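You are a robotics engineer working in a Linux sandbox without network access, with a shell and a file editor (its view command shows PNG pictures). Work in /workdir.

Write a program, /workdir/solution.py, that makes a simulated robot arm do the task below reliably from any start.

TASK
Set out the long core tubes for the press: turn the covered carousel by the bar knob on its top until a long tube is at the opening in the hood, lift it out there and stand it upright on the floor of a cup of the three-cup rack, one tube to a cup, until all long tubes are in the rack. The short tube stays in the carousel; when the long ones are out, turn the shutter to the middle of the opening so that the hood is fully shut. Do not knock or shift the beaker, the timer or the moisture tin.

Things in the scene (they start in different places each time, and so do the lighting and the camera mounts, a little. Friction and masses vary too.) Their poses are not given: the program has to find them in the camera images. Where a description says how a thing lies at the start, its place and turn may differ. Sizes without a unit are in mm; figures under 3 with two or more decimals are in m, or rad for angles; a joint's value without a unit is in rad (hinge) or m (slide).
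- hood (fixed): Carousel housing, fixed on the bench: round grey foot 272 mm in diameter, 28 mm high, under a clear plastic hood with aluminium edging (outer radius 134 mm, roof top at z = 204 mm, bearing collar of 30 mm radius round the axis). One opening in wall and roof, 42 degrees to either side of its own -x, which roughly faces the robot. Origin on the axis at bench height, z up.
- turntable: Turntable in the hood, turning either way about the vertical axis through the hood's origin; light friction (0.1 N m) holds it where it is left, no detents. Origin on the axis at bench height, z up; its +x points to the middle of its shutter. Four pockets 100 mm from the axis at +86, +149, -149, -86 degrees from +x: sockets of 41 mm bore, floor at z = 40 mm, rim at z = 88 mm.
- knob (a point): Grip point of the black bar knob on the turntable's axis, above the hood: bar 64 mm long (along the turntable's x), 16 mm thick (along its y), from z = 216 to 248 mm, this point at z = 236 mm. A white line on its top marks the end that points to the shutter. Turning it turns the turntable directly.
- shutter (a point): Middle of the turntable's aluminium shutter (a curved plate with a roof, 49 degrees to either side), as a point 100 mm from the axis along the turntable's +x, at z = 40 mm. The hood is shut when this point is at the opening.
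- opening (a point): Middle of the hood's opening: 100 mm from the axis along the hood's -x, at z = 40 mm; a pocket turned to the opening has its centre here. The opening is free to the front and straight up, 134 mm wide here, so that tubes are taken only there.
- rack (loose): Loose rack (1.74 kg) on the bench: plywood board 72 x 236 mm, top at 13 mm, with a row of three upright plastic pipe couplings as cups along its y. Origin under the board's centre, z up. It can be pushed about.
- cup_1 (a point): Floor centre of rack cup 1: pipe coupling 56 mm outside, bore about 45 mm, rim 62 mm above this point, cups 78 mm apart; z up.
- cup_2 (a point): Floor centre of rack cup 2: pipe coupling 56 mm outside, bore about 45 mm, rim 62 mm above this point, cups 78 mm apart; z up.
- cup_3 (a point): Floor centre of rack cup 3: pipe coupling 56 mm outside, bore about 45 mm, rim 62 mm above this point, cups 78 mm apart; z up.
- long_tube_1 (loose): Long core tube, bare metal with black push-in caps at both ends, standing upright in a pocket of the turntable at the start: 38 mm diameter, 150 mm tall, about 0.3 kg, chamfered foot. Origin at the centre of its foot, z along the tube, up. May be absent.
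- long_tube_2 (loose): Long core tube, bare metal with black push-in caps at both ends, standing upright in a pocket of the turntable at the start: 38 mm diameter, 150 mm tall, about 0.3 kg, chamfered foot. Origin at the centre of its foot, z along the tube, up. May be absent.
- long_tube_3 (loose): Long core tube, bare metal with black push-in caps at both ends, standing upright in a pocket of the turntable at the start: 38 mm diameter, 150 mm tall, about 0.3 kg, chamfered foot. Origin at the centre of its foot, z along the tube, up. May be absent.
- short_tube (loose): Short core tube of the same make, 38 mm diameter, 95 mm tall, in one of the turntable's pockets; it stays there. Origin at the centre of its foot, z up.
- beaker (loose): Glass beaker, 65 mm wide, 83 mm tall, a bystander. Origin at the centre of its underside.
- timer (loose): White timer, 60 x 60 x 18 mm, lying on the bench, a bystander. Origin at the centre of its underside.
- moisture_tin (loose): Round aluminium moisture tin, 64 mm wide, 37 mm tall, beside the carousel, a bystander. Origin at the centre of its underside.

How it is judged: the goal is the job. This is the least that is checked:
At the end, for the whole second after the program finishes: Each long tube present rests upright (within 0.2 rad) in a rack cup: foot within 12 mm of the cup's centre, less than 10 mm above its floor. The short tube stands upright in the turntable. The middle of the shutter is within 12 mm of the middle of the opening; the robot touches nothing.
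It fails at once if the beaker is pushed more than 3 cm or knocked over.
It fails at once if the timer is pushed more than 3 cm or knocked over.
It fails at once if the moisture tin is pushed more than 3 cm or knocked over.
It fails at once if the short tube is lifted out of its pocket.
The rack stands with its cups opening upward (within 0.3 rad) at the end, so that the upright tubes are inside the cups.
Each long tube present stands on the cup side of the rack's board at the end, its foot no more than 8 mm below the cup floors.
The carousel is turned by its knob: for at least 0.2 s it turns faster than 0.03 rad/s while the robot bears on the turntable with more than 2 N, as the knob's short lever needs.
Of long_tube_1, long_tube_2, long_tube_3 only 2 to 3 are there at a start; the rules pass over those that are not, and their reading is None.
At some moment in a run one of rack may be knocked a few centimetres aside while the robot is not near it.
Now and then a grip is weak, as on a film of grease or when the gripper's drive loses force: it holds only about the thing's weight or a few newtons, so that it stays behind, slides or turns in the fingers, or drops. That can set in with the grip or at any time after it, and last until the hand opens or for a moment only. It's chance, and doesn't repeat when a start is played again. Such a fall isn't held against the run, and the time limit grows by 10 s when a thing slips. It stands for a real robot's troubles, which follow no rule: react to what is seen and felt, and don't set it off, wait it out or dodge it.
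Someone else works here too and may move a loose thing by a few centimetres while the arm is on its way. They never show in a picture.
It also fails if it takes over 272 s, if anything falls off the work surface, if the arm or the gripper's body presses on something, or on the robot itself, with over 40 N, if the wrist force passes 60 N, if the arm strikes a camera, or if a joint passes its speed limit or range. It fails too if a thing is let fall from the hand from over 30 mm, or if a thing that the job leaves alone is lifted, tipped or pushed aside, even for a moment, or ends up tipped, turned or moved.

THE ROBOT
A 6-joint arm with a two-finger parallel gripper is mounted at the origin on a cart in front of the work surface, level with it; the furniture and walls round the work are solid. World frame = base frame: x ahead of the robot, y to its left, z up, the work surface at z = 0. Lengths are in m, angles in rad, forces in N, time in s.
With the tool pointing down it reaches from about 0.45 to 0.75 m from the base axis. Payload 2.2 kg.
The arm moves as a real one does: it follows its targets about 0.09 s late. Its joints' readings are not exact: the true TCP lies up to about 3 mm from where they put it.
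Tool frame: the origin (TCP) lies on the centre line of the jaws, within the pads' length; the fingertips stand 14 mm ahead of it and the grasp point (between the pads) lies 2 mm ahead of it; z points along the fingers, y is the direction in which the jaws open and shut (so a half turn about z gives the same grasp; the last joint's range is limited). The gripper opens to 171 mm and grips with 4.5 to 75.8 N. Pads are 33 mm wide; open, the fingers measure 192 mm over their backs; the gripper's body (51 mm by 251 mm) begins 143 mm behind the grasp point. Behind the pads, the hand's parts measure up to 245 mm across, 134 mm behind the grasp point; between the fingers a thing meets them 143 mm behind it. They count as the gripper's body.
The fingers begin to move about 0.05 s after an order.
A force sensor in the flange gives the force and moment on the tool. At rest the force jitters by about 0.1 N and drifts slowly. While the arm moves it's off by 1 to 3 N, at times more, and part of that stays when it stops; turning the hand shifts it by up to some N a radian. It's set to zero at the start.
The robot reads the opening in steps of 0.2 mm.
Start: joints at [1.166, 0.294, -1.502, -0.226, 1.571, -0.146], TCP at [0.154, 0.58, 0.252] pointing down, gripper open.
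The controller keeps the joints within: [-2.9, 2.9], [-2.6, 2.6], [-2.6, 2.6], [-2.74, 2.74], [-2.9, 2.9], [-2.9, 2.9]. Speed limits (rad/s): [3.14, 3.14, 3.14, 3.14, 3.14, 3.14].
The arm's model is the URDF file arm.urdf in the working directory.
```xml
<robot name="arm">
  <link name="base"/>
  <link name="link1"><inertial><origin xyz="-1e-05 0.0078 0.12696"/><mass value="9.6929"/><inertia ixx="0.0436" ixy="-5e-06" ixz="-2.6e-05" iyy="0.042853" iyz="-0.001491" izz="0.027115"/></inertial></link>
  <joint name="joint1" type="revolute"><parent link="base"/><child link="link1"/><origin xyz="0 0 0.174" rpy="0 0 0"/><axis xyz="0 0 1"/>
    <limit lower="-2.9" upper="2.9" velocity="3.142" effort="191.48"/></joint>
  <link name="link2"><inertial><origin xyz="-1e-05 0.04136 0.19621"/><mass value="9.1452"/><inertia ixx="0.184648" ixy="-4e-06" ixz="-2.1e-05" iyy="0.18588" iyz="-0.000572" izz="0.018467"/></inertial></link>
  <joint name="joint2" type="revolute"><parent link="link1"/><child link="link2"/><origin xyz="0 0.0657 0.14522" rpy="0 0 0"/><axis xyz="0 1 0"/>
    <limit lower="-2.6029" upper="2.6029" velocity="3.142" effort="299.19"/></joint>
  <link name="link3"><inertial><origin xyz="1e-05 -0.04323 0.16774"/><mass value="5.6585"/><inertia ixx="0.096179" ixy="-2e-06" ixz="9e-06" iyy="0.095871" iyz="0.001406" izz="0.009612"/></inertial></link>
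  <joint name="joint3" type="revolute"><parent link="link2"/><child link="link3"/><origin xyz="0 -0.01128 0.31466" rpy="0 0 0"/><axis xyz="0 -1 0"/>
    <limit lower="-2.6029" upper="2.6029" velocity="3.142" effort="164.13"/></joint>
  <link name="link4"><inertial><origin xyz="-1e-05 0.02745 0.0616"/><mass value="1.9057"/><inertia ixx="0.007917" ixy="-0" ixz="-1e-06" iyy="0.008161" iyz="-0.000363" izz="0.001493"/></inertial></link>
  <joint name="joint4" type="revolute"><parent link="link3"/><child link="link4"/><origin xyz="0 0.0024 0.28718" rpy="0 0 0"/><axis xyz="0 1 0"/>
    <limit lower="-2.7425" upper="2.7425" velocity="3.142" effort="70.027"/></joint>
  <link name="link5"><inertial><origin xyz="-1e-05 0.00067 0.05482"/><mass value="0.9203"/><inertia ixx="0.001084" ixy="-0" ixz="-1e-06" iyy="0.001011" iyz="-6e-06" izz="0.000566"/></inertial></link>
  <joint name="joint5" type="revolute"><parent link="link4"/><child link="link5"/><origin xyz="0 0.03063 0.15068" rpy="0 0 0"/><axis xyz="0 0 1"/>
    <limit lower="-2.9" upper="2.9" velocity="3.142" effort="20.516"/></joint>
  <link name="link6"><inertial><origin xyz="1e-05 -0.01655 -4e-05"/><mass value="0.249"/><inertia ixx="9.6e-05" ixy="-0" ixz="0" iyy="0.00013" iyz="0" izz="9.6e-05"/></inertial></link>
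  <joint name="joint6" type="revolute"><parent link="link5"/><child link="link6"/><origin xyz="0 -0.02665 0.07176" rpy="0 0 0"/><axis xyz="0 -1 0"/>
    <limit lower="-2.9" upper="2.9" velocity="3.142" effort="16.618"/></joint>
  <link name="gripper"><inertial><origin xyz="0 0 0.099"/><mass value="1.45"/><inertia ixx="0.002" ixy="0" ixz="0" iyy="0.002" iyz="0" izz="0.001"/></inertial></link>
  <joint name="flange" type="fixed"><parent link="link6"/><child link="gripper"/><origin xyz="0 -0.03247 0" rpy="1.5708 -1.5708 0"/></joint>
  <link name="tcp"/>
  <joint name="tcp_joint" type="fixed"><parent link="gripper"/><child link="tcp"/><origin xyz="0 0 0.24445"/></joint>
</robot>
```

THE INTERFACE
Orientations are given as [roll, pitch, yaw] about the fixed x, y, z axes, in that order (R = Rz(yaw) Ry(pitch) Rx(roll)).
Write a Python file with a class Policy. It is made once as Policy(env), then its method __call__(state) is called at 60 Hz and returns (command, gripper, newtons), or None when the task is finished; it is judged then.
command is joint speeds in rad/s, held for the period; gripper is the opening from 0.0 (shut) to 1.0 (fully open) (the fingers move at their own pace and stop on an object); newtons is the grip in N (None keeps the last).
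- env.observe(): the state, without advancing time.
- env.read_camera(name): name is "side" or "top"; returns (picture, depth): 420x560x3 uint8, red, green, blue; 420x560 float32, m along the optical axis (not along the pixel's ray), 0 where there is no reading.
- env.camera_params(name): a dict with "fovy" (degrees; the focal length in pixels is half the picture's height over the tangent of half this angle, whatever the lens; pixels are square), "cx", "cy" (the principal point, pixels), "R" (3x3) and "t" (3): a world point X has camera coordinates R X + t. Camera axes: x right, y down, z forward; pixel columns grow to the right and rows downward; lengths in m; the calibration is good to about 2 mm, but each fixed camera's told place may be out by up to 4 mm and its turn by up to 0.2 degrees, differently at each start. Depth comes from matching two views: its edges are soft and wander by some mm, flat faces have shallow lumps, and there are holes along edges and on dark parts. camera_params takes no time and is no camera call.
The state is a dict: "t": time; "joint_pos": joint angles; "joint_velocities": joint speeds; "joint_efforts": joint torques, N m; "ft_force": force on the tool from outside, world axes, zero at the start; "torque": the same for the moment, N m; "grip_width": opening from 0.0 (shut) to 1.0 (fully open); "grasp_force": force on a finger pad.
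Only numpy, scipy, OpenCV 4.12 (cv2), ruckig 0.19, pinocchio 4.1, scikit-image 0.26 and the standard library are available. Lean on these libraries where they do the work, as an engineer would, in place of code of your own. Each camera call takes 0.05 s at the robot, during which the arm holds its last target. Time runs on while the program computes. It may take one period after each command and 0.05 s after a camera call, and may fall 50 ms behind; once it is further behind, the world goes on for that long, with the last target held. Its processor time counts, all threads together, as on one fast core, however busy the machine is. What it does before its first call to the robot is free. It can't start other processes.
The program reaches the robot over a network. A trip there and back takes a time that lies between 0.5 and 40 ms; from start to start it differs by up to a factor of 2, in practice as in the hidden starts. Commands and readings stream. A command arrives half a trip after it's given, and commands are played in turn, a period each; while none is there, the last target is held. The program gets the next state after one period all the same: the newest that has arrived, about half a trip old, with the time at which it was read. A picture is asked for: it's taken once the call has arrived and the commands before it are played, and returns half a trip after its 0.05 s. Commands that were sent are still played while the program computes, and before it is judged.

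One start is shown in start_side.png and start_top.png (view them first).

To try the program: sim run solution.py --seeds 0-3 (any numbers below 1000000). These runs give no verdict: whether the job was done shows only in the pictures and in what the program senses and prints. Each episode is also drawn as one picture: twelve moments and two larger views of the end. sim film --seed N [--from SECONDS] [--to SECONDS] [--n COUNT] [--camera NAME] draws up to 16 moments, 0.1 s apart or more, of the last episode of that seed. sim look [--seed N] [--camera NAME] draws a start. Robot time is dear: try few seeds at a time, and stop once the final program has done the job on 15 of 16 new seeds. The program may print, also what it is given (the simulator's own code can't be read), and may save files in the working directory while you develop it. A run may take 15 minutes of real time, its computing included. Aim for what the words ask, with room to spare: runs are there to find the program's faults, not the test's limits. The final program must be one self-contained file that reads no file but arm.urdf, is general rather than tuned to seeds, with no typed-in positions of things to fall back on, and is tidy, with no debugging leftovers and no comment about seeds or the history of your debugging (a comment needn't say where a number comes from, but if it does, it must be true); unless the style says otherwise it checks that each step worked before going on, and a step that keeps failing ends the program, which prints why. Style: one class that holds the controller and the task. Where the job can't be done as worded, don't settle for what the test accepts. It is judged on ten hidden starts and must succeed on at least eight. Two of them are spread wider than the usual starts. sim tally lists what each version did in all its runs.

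View /workdir/start_side.png

View /workdir/start_top.png

```bash
cd /workdir; ls -la; cat arm.urdf | head -50; sim --help; nproc; python -V
```

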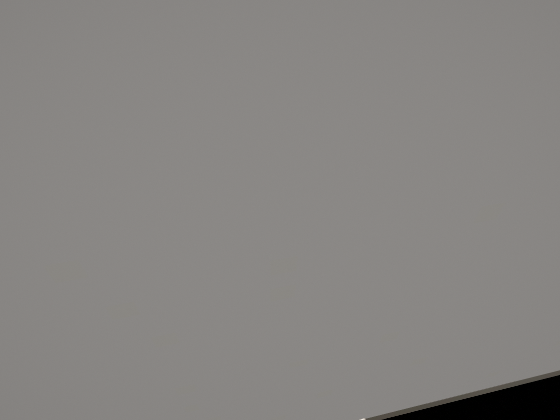

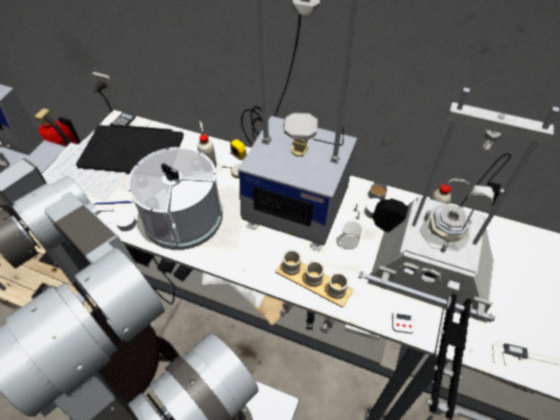

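```text
total 572
drwxr-xr-x  3 agent agent   4096 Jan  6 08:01 .
drwxr-xr-x 23 root  root    4096 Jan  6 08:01 ..
-rw-r--r--  1 agent agent   3069 Jan  1  1970 arm.urdf
drwxr-xr-x  2 agent agent   4096 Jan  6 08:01 pics
-rw-r--r--  1 agent agent 183472 Jan  1  1970 start_side.png
-rw-r--r--  1 agent agent 381988 Jan  1  1970 start_top.png
<robot name="arm">
  <link name="base"/>
  <link name="link1"><inertial><origin xyz="-1e-05 0.0078 0.12696"/><mass value="9.6929"/><inertia ixx="0.0436" ixy="-5e-06" ixz="-2.6e-05" iyy="0.042853" iyz="-0.001491" izz="0.027115"/></inertial></link>
  <joint name="joint1" type="revolute"><parent link="base"/><child link="link1"/><origin xyz="0 0 0.174" rpy="0 0 0"/><axis xyz="0 0 1"/>
    <limit lower="-2.9" upper="2.9" velocity="3.142" effort="191.48"/></joint>
  <link name="link2"><inertial><origin xyz="-1e-05 0.04136 0.19621"/><mass value="9.1452"/><inertia ixx="0.184648" ixy="-4e-06" ixz="-2.1e-05" iyy="0.18588" iyz="-0.000572" izz="0.018467"/></inertial></link>
  <joint name="joint2" type="revolute"><parent link="link1"/><child link="link2"/><origin xyz="0 0.0657 0.14522" rpy="0 0 0"/><axis xyz="0 1 0"/>
    <limit lower="-2.6029" upper="2.6029" velocity="3.142" effort="299.19"/></joint>
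  <link name="link3"><inertial><origin xyz="1e-05 -0.04323 0.16774"/><mass value="5.6585"/><inertia ixx="0.096179" ixy="-2e-06" ixz="9e-06" iyy="0.095871" iyz="0.001406" izz="0.009612"/></inertial></link>
  <joint name="joint3" type="revolute"><parent link="link2"/><child link="link3"/><origin xyz="0 -0.01128 0.31466" rpy="0 0 0"/><axis xyz="0 -1 0"/>
    <limit lower="-2.6029" upper="2.6029" velocity="3.142" effort="164.13"/></joint>
  <link name="link4"><inertial><origin xyz="-1e-05 0.02745 0.0616"/><mass value="1.9057"/><inertia ixx="0.007917" ixy="-0" ixz="-1e-06" iyy="0.008161" iyz="-0.000363" izz="0.001493"/></inertial></link>
  <joint name="joint4" type="revolute"><parent link="link3"/><child link="link4"/><origin xyz="0 0.0024 0.28718" rpy="0 0 0"/><axis xyz="0 1 0"/>
    <limit lower="-2.7425" upper="2.7425" velocity="3.142" effort="70.027"/></joint>
  <link name="link5"><inertial><origin xyz="-1e-05 0.00067 0.05482"/><mass value="0.9203"/><inertia ixx="0.001084" ixy="-0" ixz="-1e-06" iyy="0.001011" iyz="-6e-06" izz="0.000566"/></inertial></link>
  <joint name="joint5" type="revolute"><parent link="link4"/><child link="link5"/><origin xyz="0 0.03063 0.15068" rpy="0 0 0"/><axis xyz="0 0 1"/>
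    <limit lower="-2.9" upper="2.9" velocity="3.142" effort="20.516"/></joint>
  <link name="link6"><inertial><origin xyz="1e-05 -0.01655 -4e-05"/><mass value="0.249"/><inertia ixx="9.6e-05" ixy="-0" ixz="0" iyy="0.00013" iyz="0" izz="9.6e-05"/></inertial></link>
  <joint name="joint6" type="revolute"><parent link="link5"/><child link="link6"/><origin xyz="0 -0.02665 0.07176" rpy="0 0 0"/><axis xyz="0 -1 0"/>
    <limit lower="-2.9" upper="2.9" velocity="3.142" effort="16.618"/></joint>
  <link name="gripper"><inertial><origin xyz="0 0 0.099"/><mass value="1.45"/><inertia ixx="0.002" ixy="0" ixz="0" iyy="0.002" iyz="0" izz="0.001"/></inertial></link>
  <joint name="flange" type="fixed"><parent link="link6"/><child link="gripper"/><origin xyz="0 -0.03247 0" rpy="1.5708 -1.5708 0"/></joint>
  <link name="tcp"/>
  <joint name="tcp_joint" type="fixed"><parent link="gripper"/><child link="tcp"/><origin xyz="0 0 0.24445"/></joint>
</robot>usage: sim [-h] {run,look,film,tally} ...

positional arguments:
  {run,look,film,tally}

options:
  -h, --help            show this help message and exit
4
Python 3.13.15
```

```bash
cd /workdir; sim run --help; sim look --help; sim film --help; ls pics; mkdir -p dev; cat > dev/p0.py <<'E'
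import numpy as np, pickle, time
class Policy:
    def __init__(s, env):
        s.env=env
        d={}
        for n in ('side','top'):
            p=env.camera_params(n); print(n,p, -np.array(p['R']).T@np.array(p['t']))
            d[n]=(p,[env.read_camera(n) for i in range(4)])
        print(env.observe())
        pickle.dump(d,open('/workdir/dev/s_%d.pkl'%(time.time()*1000),'wb'))
    def __call__(s,st): return None
E
sim run dev/p0.py --seeds 0-1; ls dev pics
```

```text
usage: sim run [-h] [--seeds SEEDS] [--film] program

positional arguments:
  program

options:
  -h, --help     show this help message and exit
  --seeds SEEDS
  --film
usage: sim look [-h] [--seed SEED] [--camera CAMERA]

options:
  -h, --help       show this help message and exit
  --seed SEED
  --camera CAMERA
usage: sim film [-h] [--seed SEED] [--from START] [--to STOP] [--n N]
                [--camera CAMERA]

options:
  -h, --help       show this help message and exit
  --seed SEED
  --from START
  --to STOP
  --n N
  --camera CAMERA
seed 0: ran (1.75 s)
  peaks (forces smoothed over 0.04 s; joint_speed as a share of its limit): {'wrist_N': 0.09, 'joint_speed': 0.0}
  printed:
    side {'fovy': 48.62633744095179, 'cx': 284.09551989969657, 'cy': 208.50842283707104, 'R': array([[ 0.28480004,  0.95852782, -0.01064731],
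           [ 0.73117241, -0.22440374, -0.64422811],
           [-0.61989986,  0.17569117, -0.76475929]]), 't': array([-0.23441359, -0.29061753,  2.10788674])} [ 1.58593123 -0.2108608   1.42230611]
    top {'fovy': 51.04362184626532, 'cx': 276.3743834751688, 'cy': 208.356150048413, 'R': array([[ 0.42122842, -0.90694651,  0.00382603],
           [-0.7079029 , -0.33141451, -0.62372903],
           [ 0.56695687,  0.26002394, -0.78163128]]), 't': array([-0.15015348,  0.5459658 ,  1.07612895])} [-0.16037902 -0.23505947  1.18224526]
    {'t': 0.45, 'joint_pos': array([ 1.16565917,  0.30216961, -1.50231164, -0.22040518,  1.5708847 ,
           -0.1463039 ]), 'joint_velocities': array([-9.20546584e-04,  5.89365356e-05,  5.81807437e-04, -2.44616573e-04,
           -1.12124788e-03,  6.01476440e-04]), 'joint_efforts': array([-3.20122771e-02, -4.37071888e+01,  3.03329601e+01, -6.30896489e+00,
            4.11803319e-02,  4.83253589e-02]), 'ft_force': array([ 0.0705455 , -0.26666547,  0.21540824]), 'torque': array([-0.01132272,  0.00950487,  0.00790813]), 'grasp_force': 0.0, 'grip_width': 0.999509975498775}
seed 1: ran (1.73 s)
  peaks (forces smoothed over 0.04 s; joint_speed as a share of its limit): {'wrist_N': 0.09, 'joint_speed': 0.0}
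  printed:
    side {'fovy': 48.62633744095179, 'cx': 284.09551989969657, 'cy': 208.50842283707104, 'R': array([[ 0.26709752,  0.96364135, -0.00736598],
           [ 0.74169827, -0.21044851, -0.63686348],
           [-0.61525815,  0.16464132, -0.7709414 ]]), 't': array([-0.21945003, -0.31212433,  2.13461797])} [ 1.60345773 -0.2056613   1.44526832]
    top {'fovy': 51.04362184626532, 'cx': 276.3743834751688, 'cy': 208.356150048413, 'R': array([[ 0.40804438, -0.91285464, -0.01400718],
           [-0.72895172, -0.31652618, -0.60699305],
           [ 0.54966278,  0.25789066, -0.79458369]]), 't': array([-0.14398015,  0.52256307,  1.08758098])} [-0.15812924 -0.24650504  1.1793495 ]
    {'t': 0.4333, 'joint_pos': array([ 1.16566896,  0.30216942, -1.50231619, -0.22040413,  1.57089034,
           -0.14630025]), 'joint_velocities': array([ 0.00024865,  0.00050992, -0.00042949, -0.00121634, -0.0002559 ,
           -0.00122331]), 'joint_efforts': array([ 3.57086169e-02, -4.37068350e+01,  3.04129933e+01, -6.25131598e+00,
           -4.94226284e-02, -1.03860564e-01]), 'ft_force': array([-0.19745442,  0.15561435, -0.25651804]), 'torque': array([ 0.00060235, -0.00138832,  0.00422282]), 'grasp_force': 0.0, 'grip_width': 0.999509975498775}
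2 run
dev:
p0.py
s_1799222556922.pkl
s_1799222557128.pkl

pics:
```

```bash
cd /workdir; for s in 0 1 2 3; do sim look --seed $s; done; sim look --seed 0 --camera side;  sim look --seed 0 --camera foo; ls pics; cat > dev/v.py <<'E'
import pickle,glob,cv2,numpy as np
for i,f in enumerate(sorted(glob.glob('dev/s_*.pkl'))):
    d=pickle.load(open(f,'rb'))
    rows=[]
    for n in ('side','top'):
        im,dp=d[n][1][0]
        print(n,np.percentile(dp[dp>0],[1,50,99]) if (dp>0).any() else None,(dp>0).mean())
        c=cv2.applyColorMap(np.clip((dp-0.8)/1.2*255,0,255).astype(np.uint8),cv2.COLORMAP_TURBO); c[dp==0]=0
        rows.append(np.hstack([im[...,::-1],c]))
    cv2.imwrite(f'dev/v{i}.png',np.vstack(rows))
E
python dev/v.py
```

View /workdir/dev/v0.png

```text
picture: /workdir/pics/look_1.png
picture: /workdir/pics/look_2.png
picture: /workdir/pics/look_3.png
picture: /workdir/pics/look_4.png
picture: /workdir/pics/look_5.png
look_1.png
look_2.png
look_3.png
look_4.png
look_5.png
side [0.49901016 0.83975375 2.21554315] 0.9736862244897959
top [0.52355723 1.32531381 2.28503027] 0.9245450680272109
side [0.51589391 0.8647716  2.24337184] 0.972155612244898
top [0.52883762 1.33119678 2.29604912] 0.9236862244897959
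refused: cameras: side, top
```

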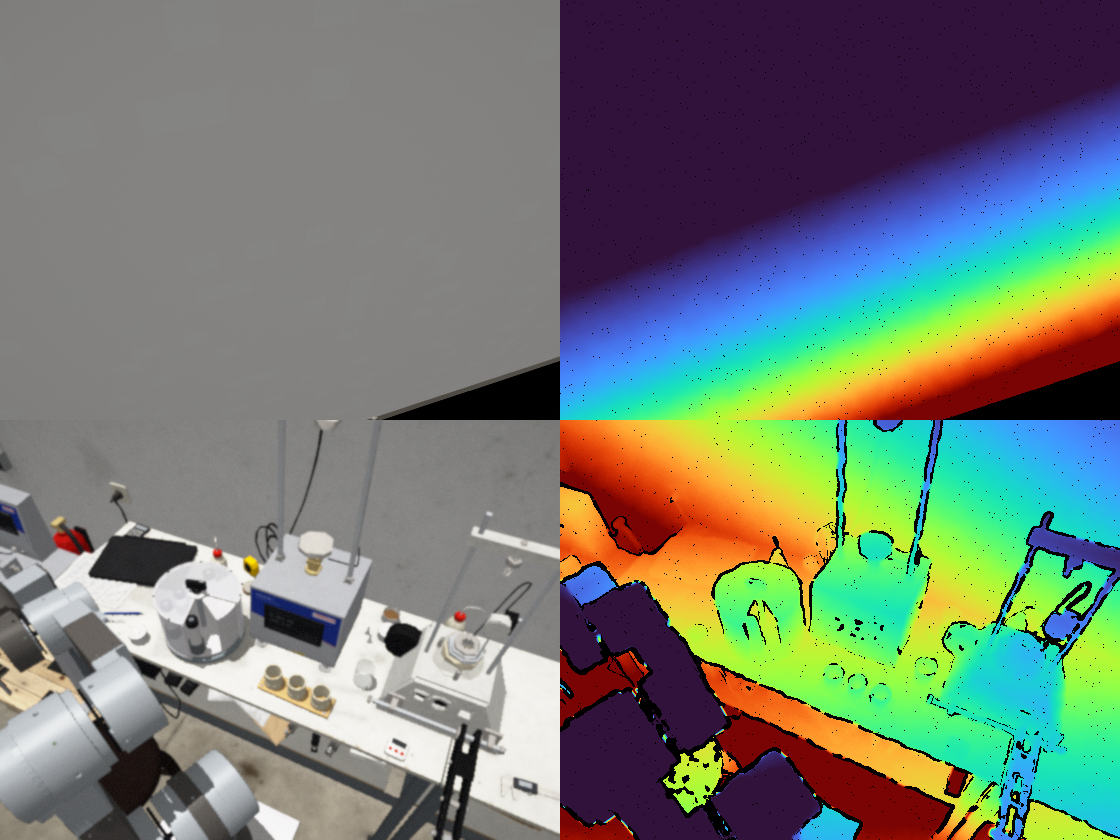

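```bash
cd /workdir; python -c "
import cv2
for i in range(1,6): print(cv2.imread(f'pics/look_{i}.png').shape)
"; cat > dev/v2.py <<'E'
import pickle,glob,cv2,numpy as np
for i,f in enumerate(sorted(glob.glob('dev/s_*.pkl'))):
    d=pickle.load(open(f,'rb'))
    p,fr=d['top']
    im=np.mean([x[0] for x in fr],0).astype(np.uint8); dp=fr[0][1]
    D=np.array([x[1] for x in fr]); ok=(D>0).all(0)
    print('temporal', np.median(D.std(0)[ok]), np.median(np.std([x[0] for x in fr],0)))
    F=210/np.tan(np.radians(p['fovy']/2))
    v,u=np.mgrid[:420,:560]
    P=(np.dstack([(u-p['cx'])/F*dp,(v-p['cy'])/F*dp,dp])-p['t'])@p['R']
    c=cv2.applyColorMap(np.clip((P[...,2]+0.02)/0.28*255,0,255).astype(np.uint8),cv2.COLORMAP_TURBO); c[dp==0]=0
    a=cv2.resize(im[110:350,110:430,::-1],None,fx=4,fy=4,interpolation=cv2.INTER_CUBIC)
    b=cv2.resize(c[110:350,110:430],None,fx=4,fy=4,interpolation=cv2.INTER_NEAREST)
    cv2.imwrite(f'dev/v{i}.png',np.vstack([a,b]))
E
python dev/v2.py
```

View /workdir/dev/v0.png

View /workdir/dev/v1.png

View /workdir/pics/look_3.png

```text
(420, 560, 3)
(420, 560, 3)
(420, 560, 3)
(420, 560, 3)
(420, 560, 3)
temporal 0.0024457264 1.299038105676658
temporal 0.0024635463 1.299038105676658
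```

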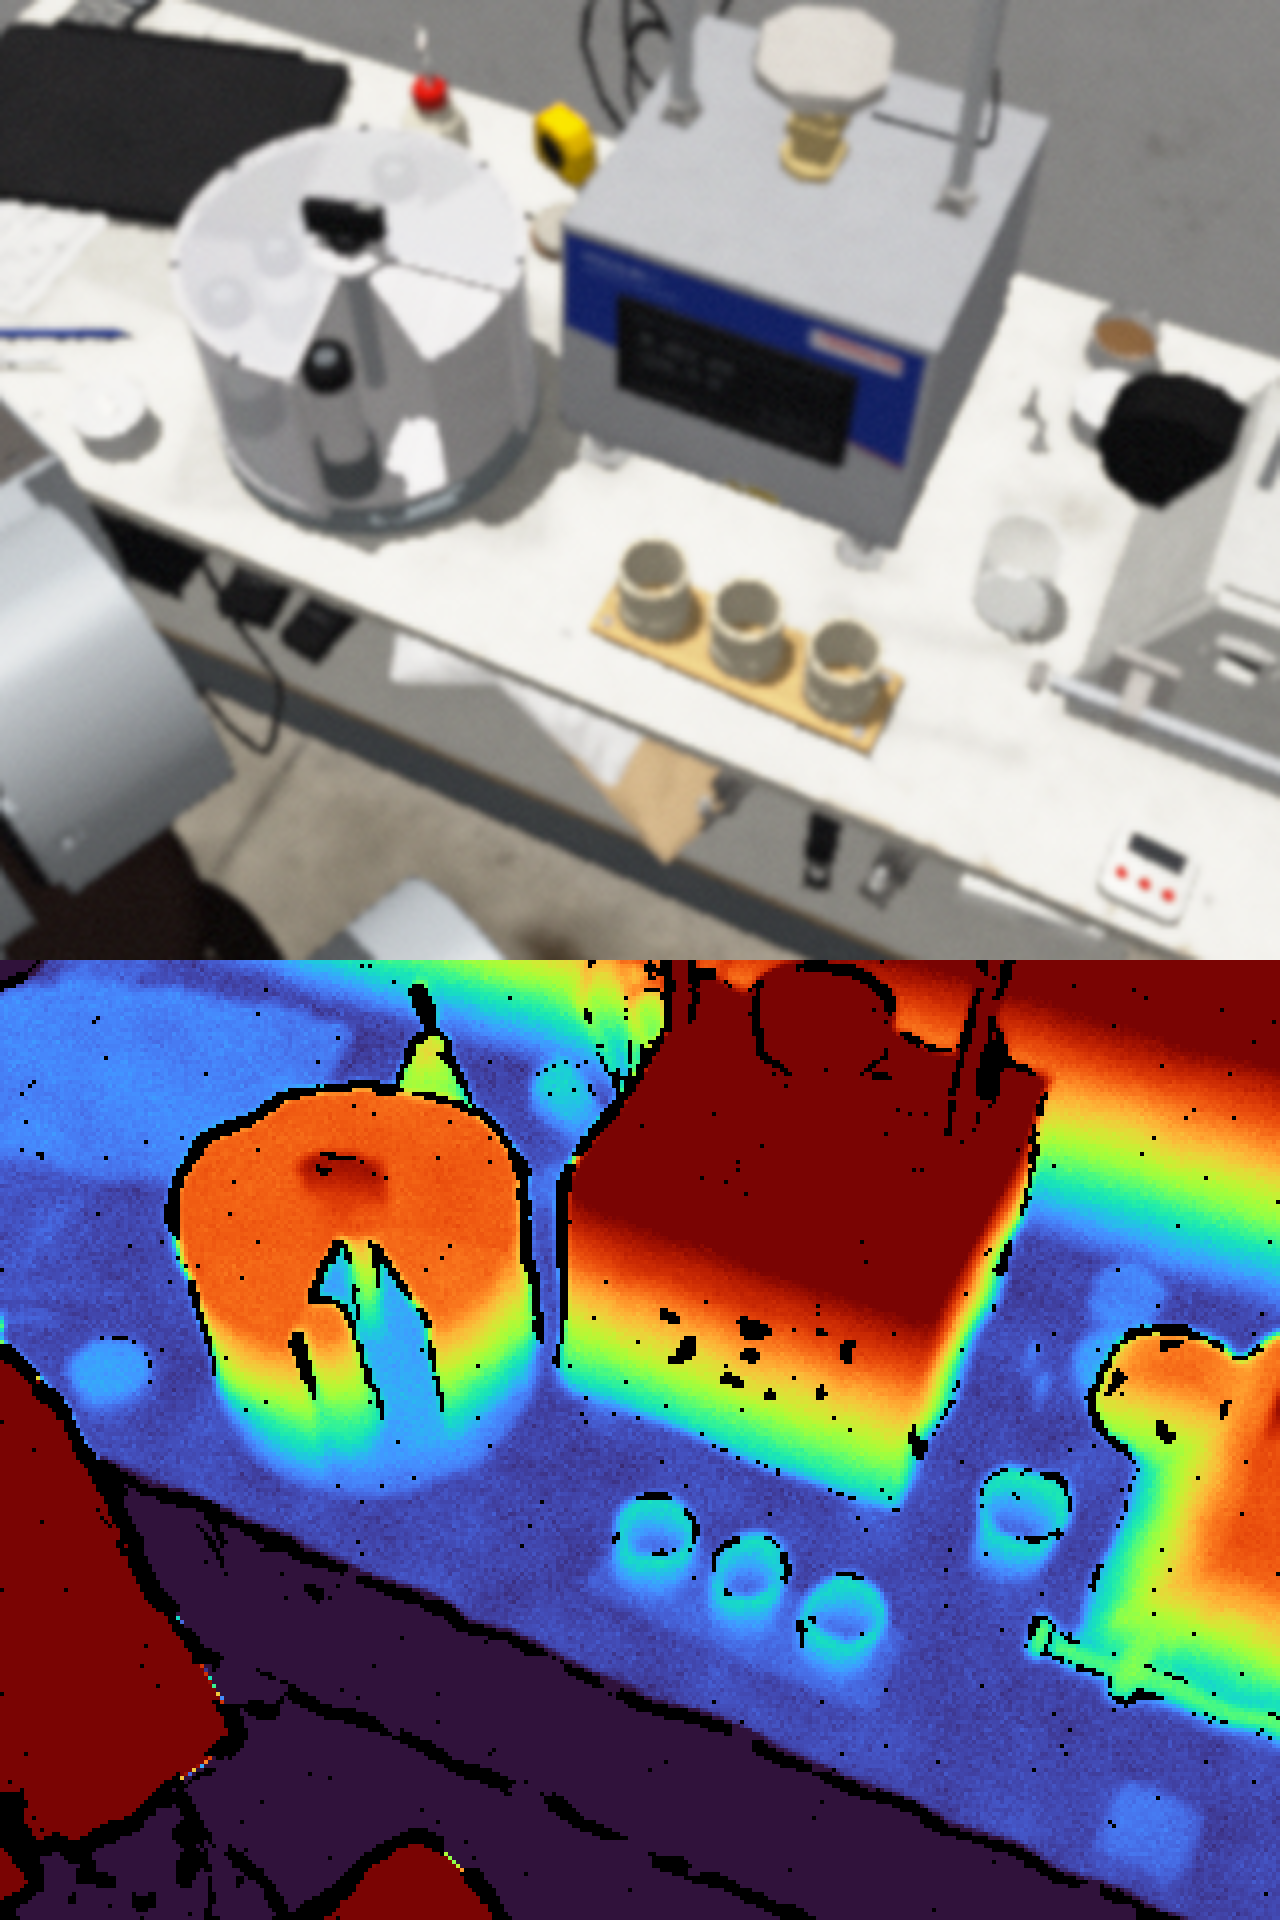

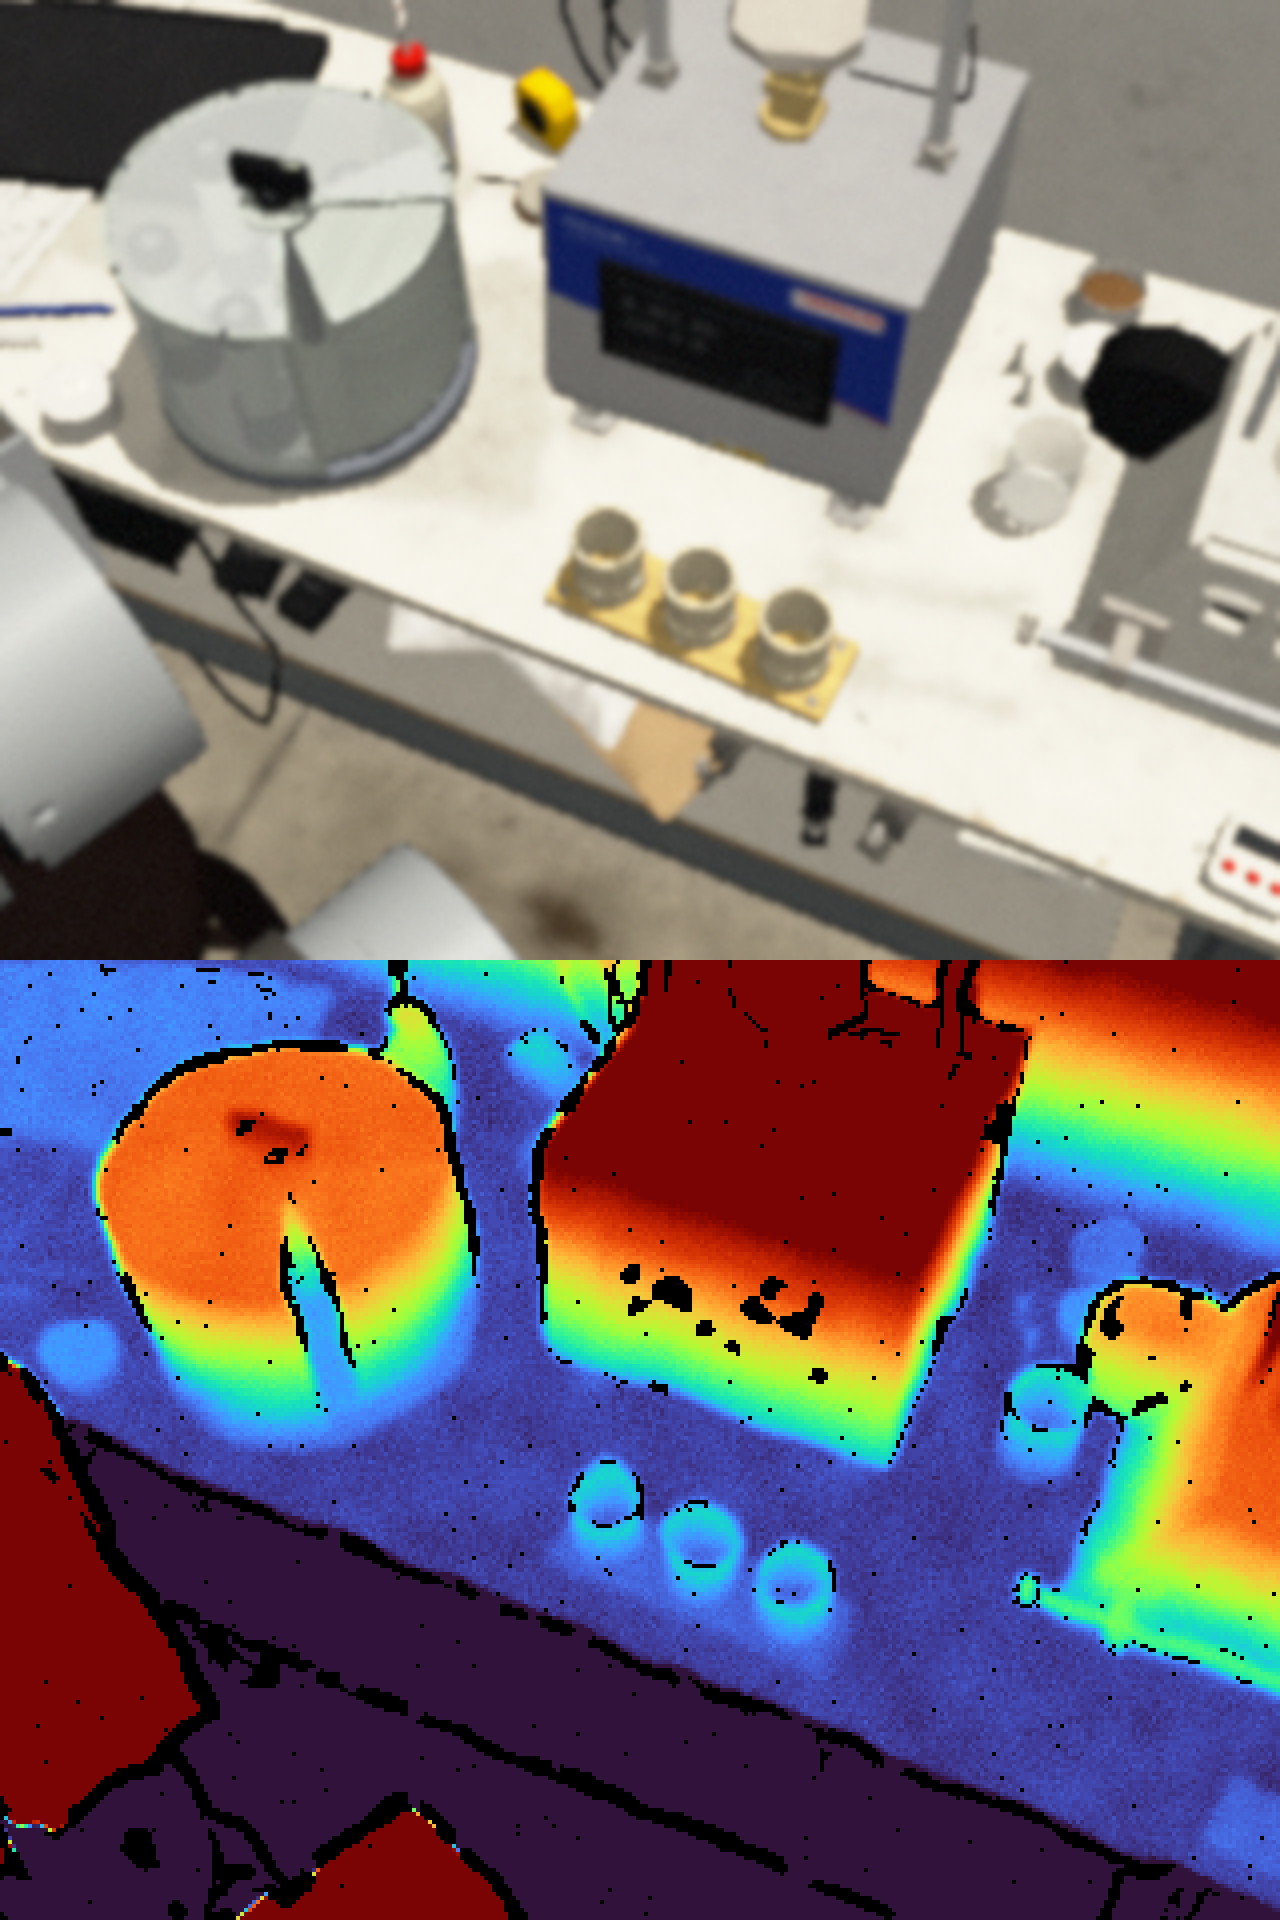

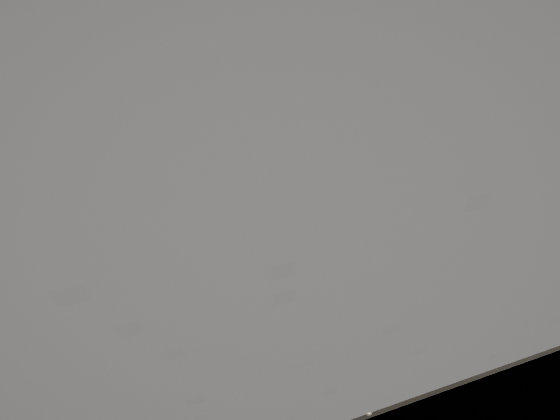

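```bash
cd /workdir; rm dev/s_*.pkl; cat > dev/p0.py <<'E'
import numpy as np, pickle, time
class Policy:
    def __init__(s, env):
        d={'top':(env.camera_params('top'),[env.read_camera('top') for i in range(6)])}
        pickle.dump(d,open('/workdir/dev/s_%d.pkl'%(time.time()*1000),'wb'))
    def __call__(s,st): return None
E
sim run dev/p0.py --seeds 0-11 | grep -v peaks; cat > dev/v3.py <<'E'
import pickle,glob,cv2,numpy as np
crops=[]
for i,f in enumerate(sorted(glob.glob('dev/s_*.pkl'))):
    d=pickle.load(open(f,'rb'))
    p,fr=d['top']
    im=np.mean([x[0] for x in fr],0).astype(np.uint8)
    D=np.array([x[1] for x in fr]); n=(D>0).sum(0); dp=D.sum(0)/np.maximum(n,1)
    F=210/np.tan(np.radians(p['fovy']/2))
    v,u=np.mgrid[:420,:560]
    P=(np.dstack([(u-p['cx'])/F*dp,(v-p['cy'])/F*dp,dp])-p['t'])@p['R']
    crops.append(cv2.resize(im[120:330,110:400,::-1],None,fx=2,fy=2,interpolation=cv2.INTER_CUBIC))
    if i==0:
        Q=P[dp>0]; Q=Q[np.argsort(Q[:,2])]; Q=Q[(Q[:,2]>-0.05)]
        M=np.zeros((800,1400,3),np.uint8)
        col=cv2.applyColorMap(np.clip((Q[:,2]+0.02)/0.5*255,0,255).astype(np.uint8),cv2.COLORMAP_TURBO)[:,0]
        for q,c in zip(Q,col): cv2.circle(M,(int(700-q[1]*1000),int(1100-q[0]*1000)),1,c.tolist(),-1)
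        for x in np.arange(0.3,1.1,0.1): cv2.line(M,(0,int(1100-x*1000)),(1400,int(1100-x*1000)),(90,90,90)); cv2.putText(M,'%.1f'%x,(0,int(1100-x*1000)),0,.5,(255,255,255))
        for y in np.arange(-.6,.7,0.1): cv2.line(M,(int(700-y*1000),0),(int(700-y*1000),800),(90,90,90)); cv2.putText(M,'%.1f'%y,(int(700-y*1000),15),0,.5,(255,255,255))
        cv2.imwrite('dev/map.png',M)
cv2.imwrite('dev/all.png',np.vstack([np.hstack(crops[i:i+3]) for i in range(0,12,3)]))
E
python dev/v3.py
```

View /workdir/dev/map.png

View /workdir/dev/all.png

```text
seed 0: ran (1.63 s)
seed 1: ran (1.62 s)
seed 2: ran (1.64 s)
seed 3: ran (1.64 s)
seed 4: ran (1.63 s)
seed 5: ran (1.64 s)
seed 6: ran (1.64 s)
seed 7: ran (1.62 s)
seed 8: ran (1.62 s)
seed 9: ran (1.64 s)
seed 10: ran (1.63 s)
seed 11: ran (1.63 s)
12 run
```

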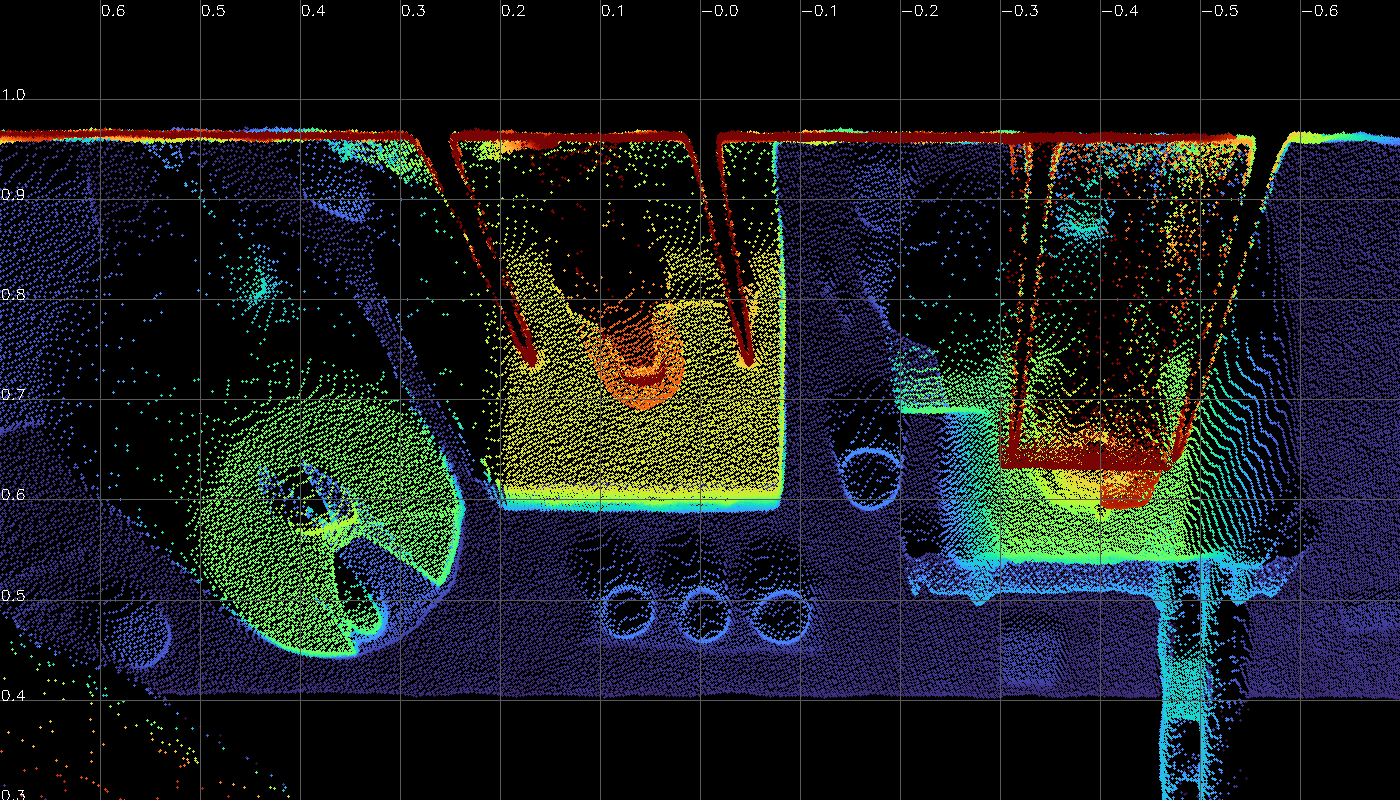

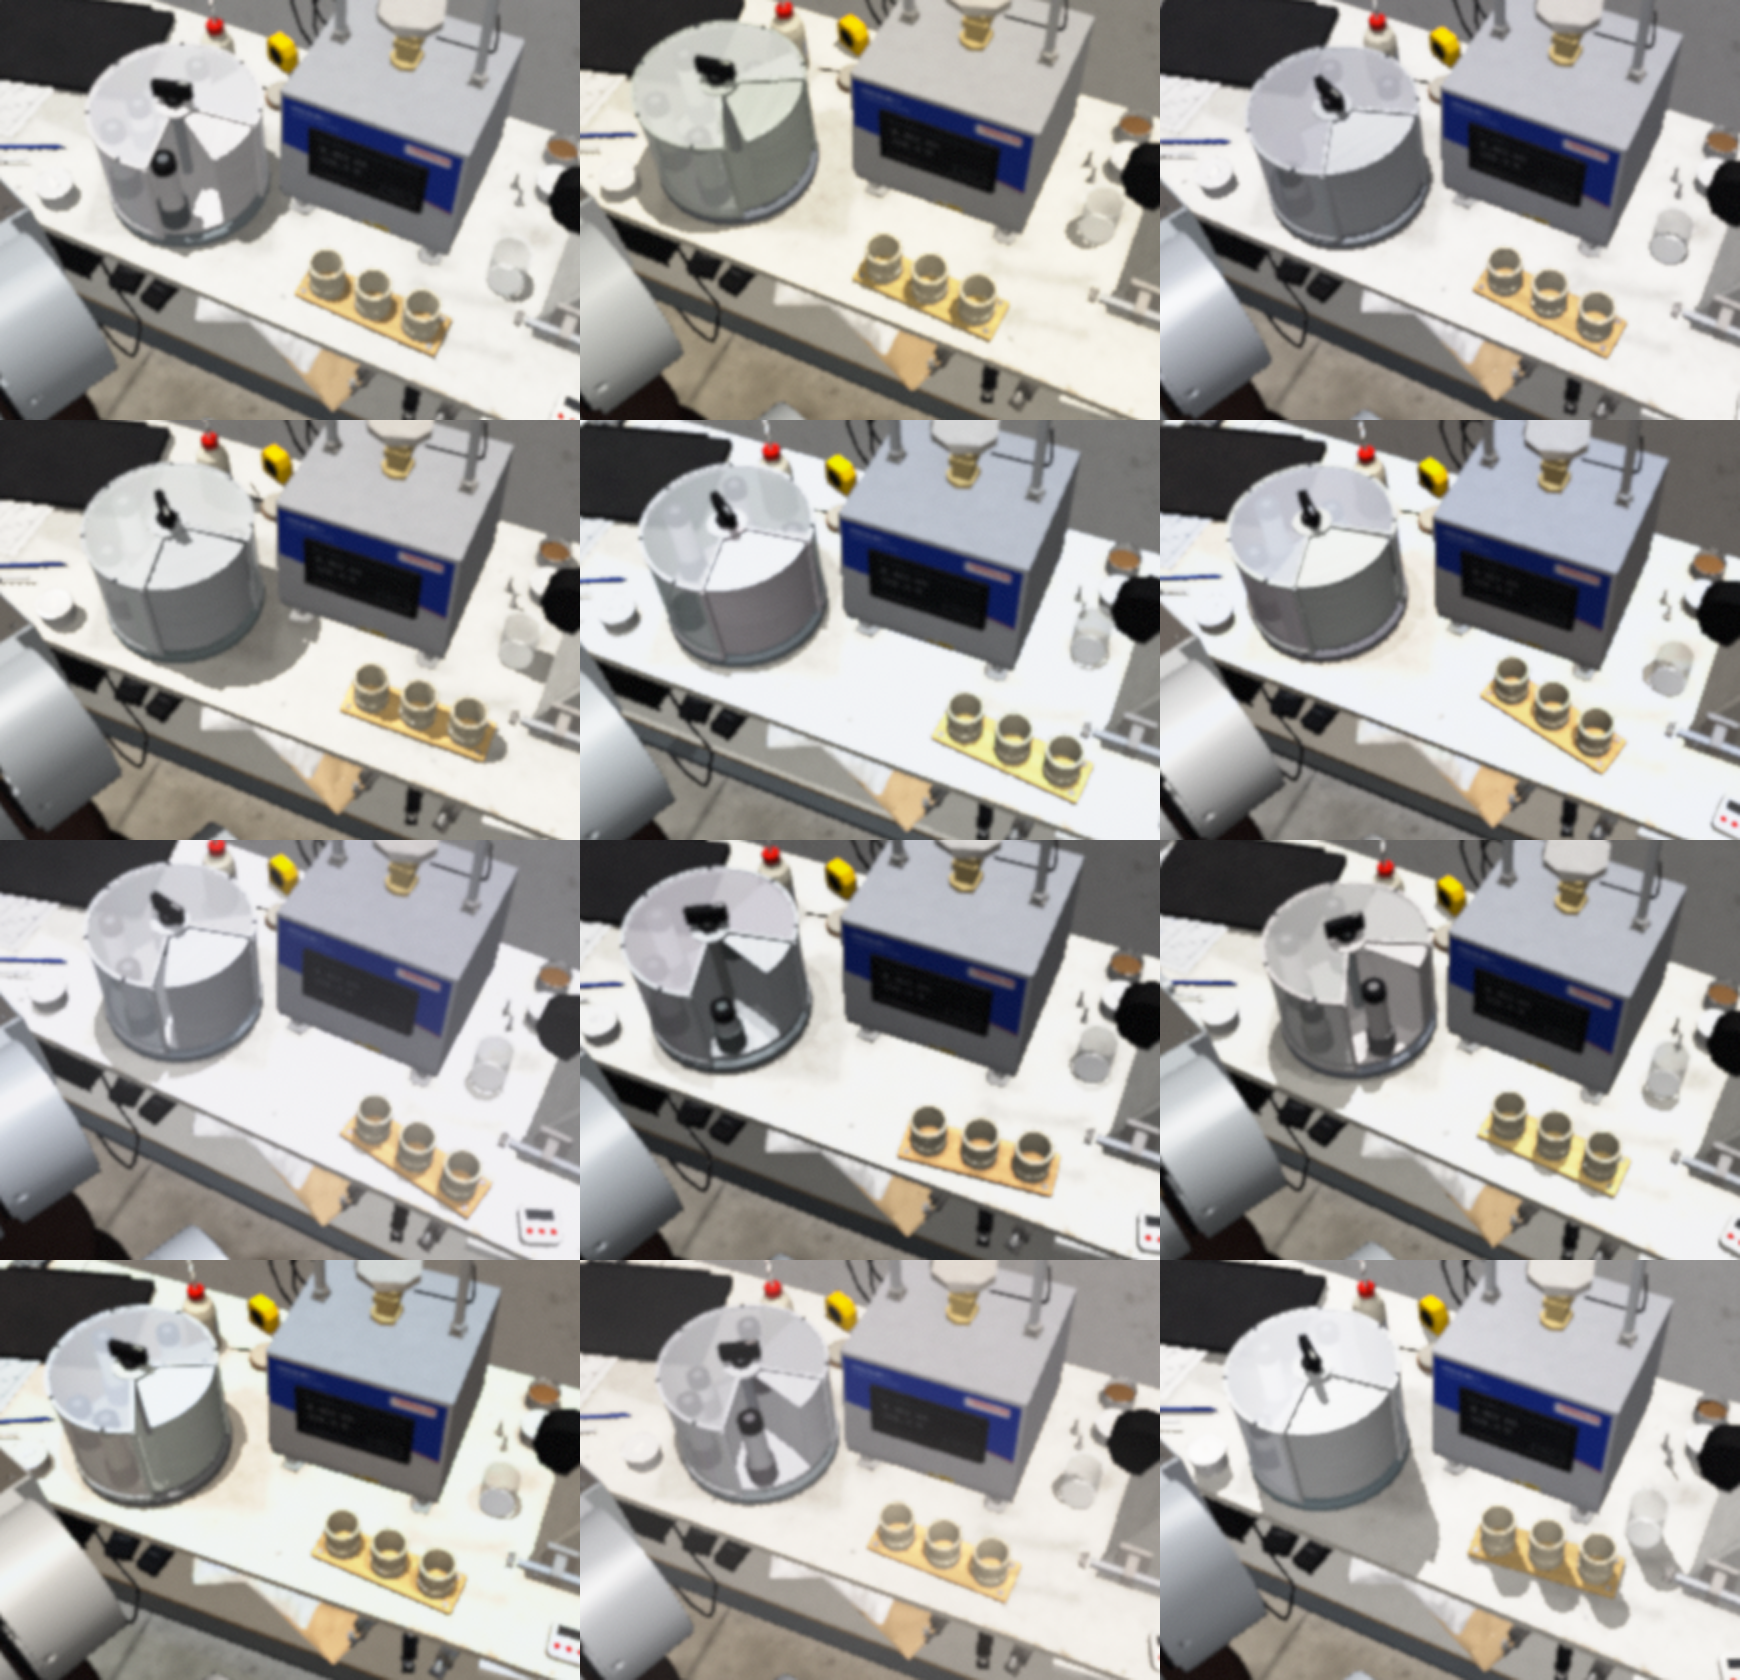

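```bash
cd /workdir; cat > dev/c.py <<'E'
import pickle,glob,cv2,numpy as np
def load(f):
    p,fr=pickle.load(open(f,'rb'))['top']
    im=np.mean([x[0] for x in fr],0)
    D=np.array([x[1] for x in fr]); n=(D>0).sum(0); dp=D.sum(0)/np.maximum(n,1)
    F=210/np.tan(np.radians(p['fovy']/2))
    v,u=np.mgrid[:420,:560]
    P=(np.dstack([(u-p['cx'])/F*dp,(v-p['cy'])/F*dp,dp])-p['t'])@p['R']
    def proj(X):
        c=X@p['R'].T+p['t']; return np.stack([c[...,0]/c[...,2]*F+p['cx'],c[...,1]/c[...,2]*F+p['cy']],-1)
    return p,im,dp,P,proj,D
files=sorted(glob.glob('dev/s_*.pkl'))
E
cat > dev/v4.py <<'E'
from c import *
K=[];Rk=[];Z=[]
for f in files:
    p,im,dp,P,proj,D=load(f)
    m=(dp>0)&(abs(P[...,2])<0.012)&(P[...,0]>0.42)&(P[...,0]<0.9)&(abs(P[...,1])<0.7)
    Q=P[m]; w=np.ones(len(Q),bool)
    for k in range(5):
        A=np.c_[Q[:,0]-.5,Q[:,1]-.1,np.ones(len(Q))]; c=np.linalg.lstsq(A[w],Q[w,2],rcond=None)[0]; r=Q[:,2]-A@c; w=abs(r)<0.004
    roof=(abs(P[...,2]-.204)<.01)&(np.hypot(P[...,0]-.575,P[...,1]-.38)<.11)
    mach=(abs(P[...,0]-.65)<.03)&(abs(P[...,1]-.06)<.1)&(dp>0)
    print(np.round(c*1000,1),round(r[w].std()*1000,2),'roof',np.median(P[roof][:,2]).round(4),'mach',np.median(P[mach][:,2]).round(4), (-p['R'].T@p['t']).round(3))
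    kn=(P[...,2]>.222)&(P[...,2]<.26)&(np.hypot(P[...,0]-.575,P[...,1]-.38)<.1)
    u,v=proj(np.median(P[kn],0)).astype(int)
    K.append(cv2.resize(im[v-18:v+22,u-20:u+20,::-1],None,fx=8,fy=8,interpolation=cv2.INTER_NEAREST))
    cu=(P[...,2]>.05)&(P[...,2]<.08)&(P[...,0]>.42)&(P[...,0]<.56)&(abs(P[...,1])<.2)
    u,v=proj(np.median(P[cu],0)).astype(int)
    Rk.append(cv2.resize(im[v-25:v+40,u-50:u+50,::-1],None,fx=7,fy=7,interpolation=cv2.INTER_CUBIC))
    z=cv2.applyColorMap(np.clip((P[...,2]+.01)/.02*255,0,255).astype(np.uint8),cv2.COLORMAP_TURBO); Z.append(z[100:400])
cv2.imwrite('dev/k.png',np.vstack([np.hstack(K[i:i+4]) for i in range(0,12,4)]))
cv2.imwrite('dev/r.png',np.vstack([np.hstack([Rk[a],Rk[b]]) for a,b in((0,4),(6,11))]))
cv2.imwrite('dev/z.png',np.vstack([np.hstack(Z[i:i+2]) for i in range(0,4,2)]))
E
PYTHONPATH=dev python dev/v4.py
```

View /workdir/dev/k.png

View /workdir/dev/r.png

View /workdir/dev/z.png

```text
Traceback (most recent call last):
  File "/workdir/dev/v4.py", line 1, in <module>
    from c import *
  File "/workdir/dev/c.py", line 1, in <module>
    import pickle,glob,cv2,numpy as np
ModuleNotFoundError: No module named 'cv2'
```

```text
The path /workdir/dev/k.png does not exist. Please provide a valid path.
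```

```text
The path /workdir/dev/r.png does not exist. Please provide a valid path.
```

```text
The path /workdir/dev/z.png does not exist. Please provide a valid path.
```

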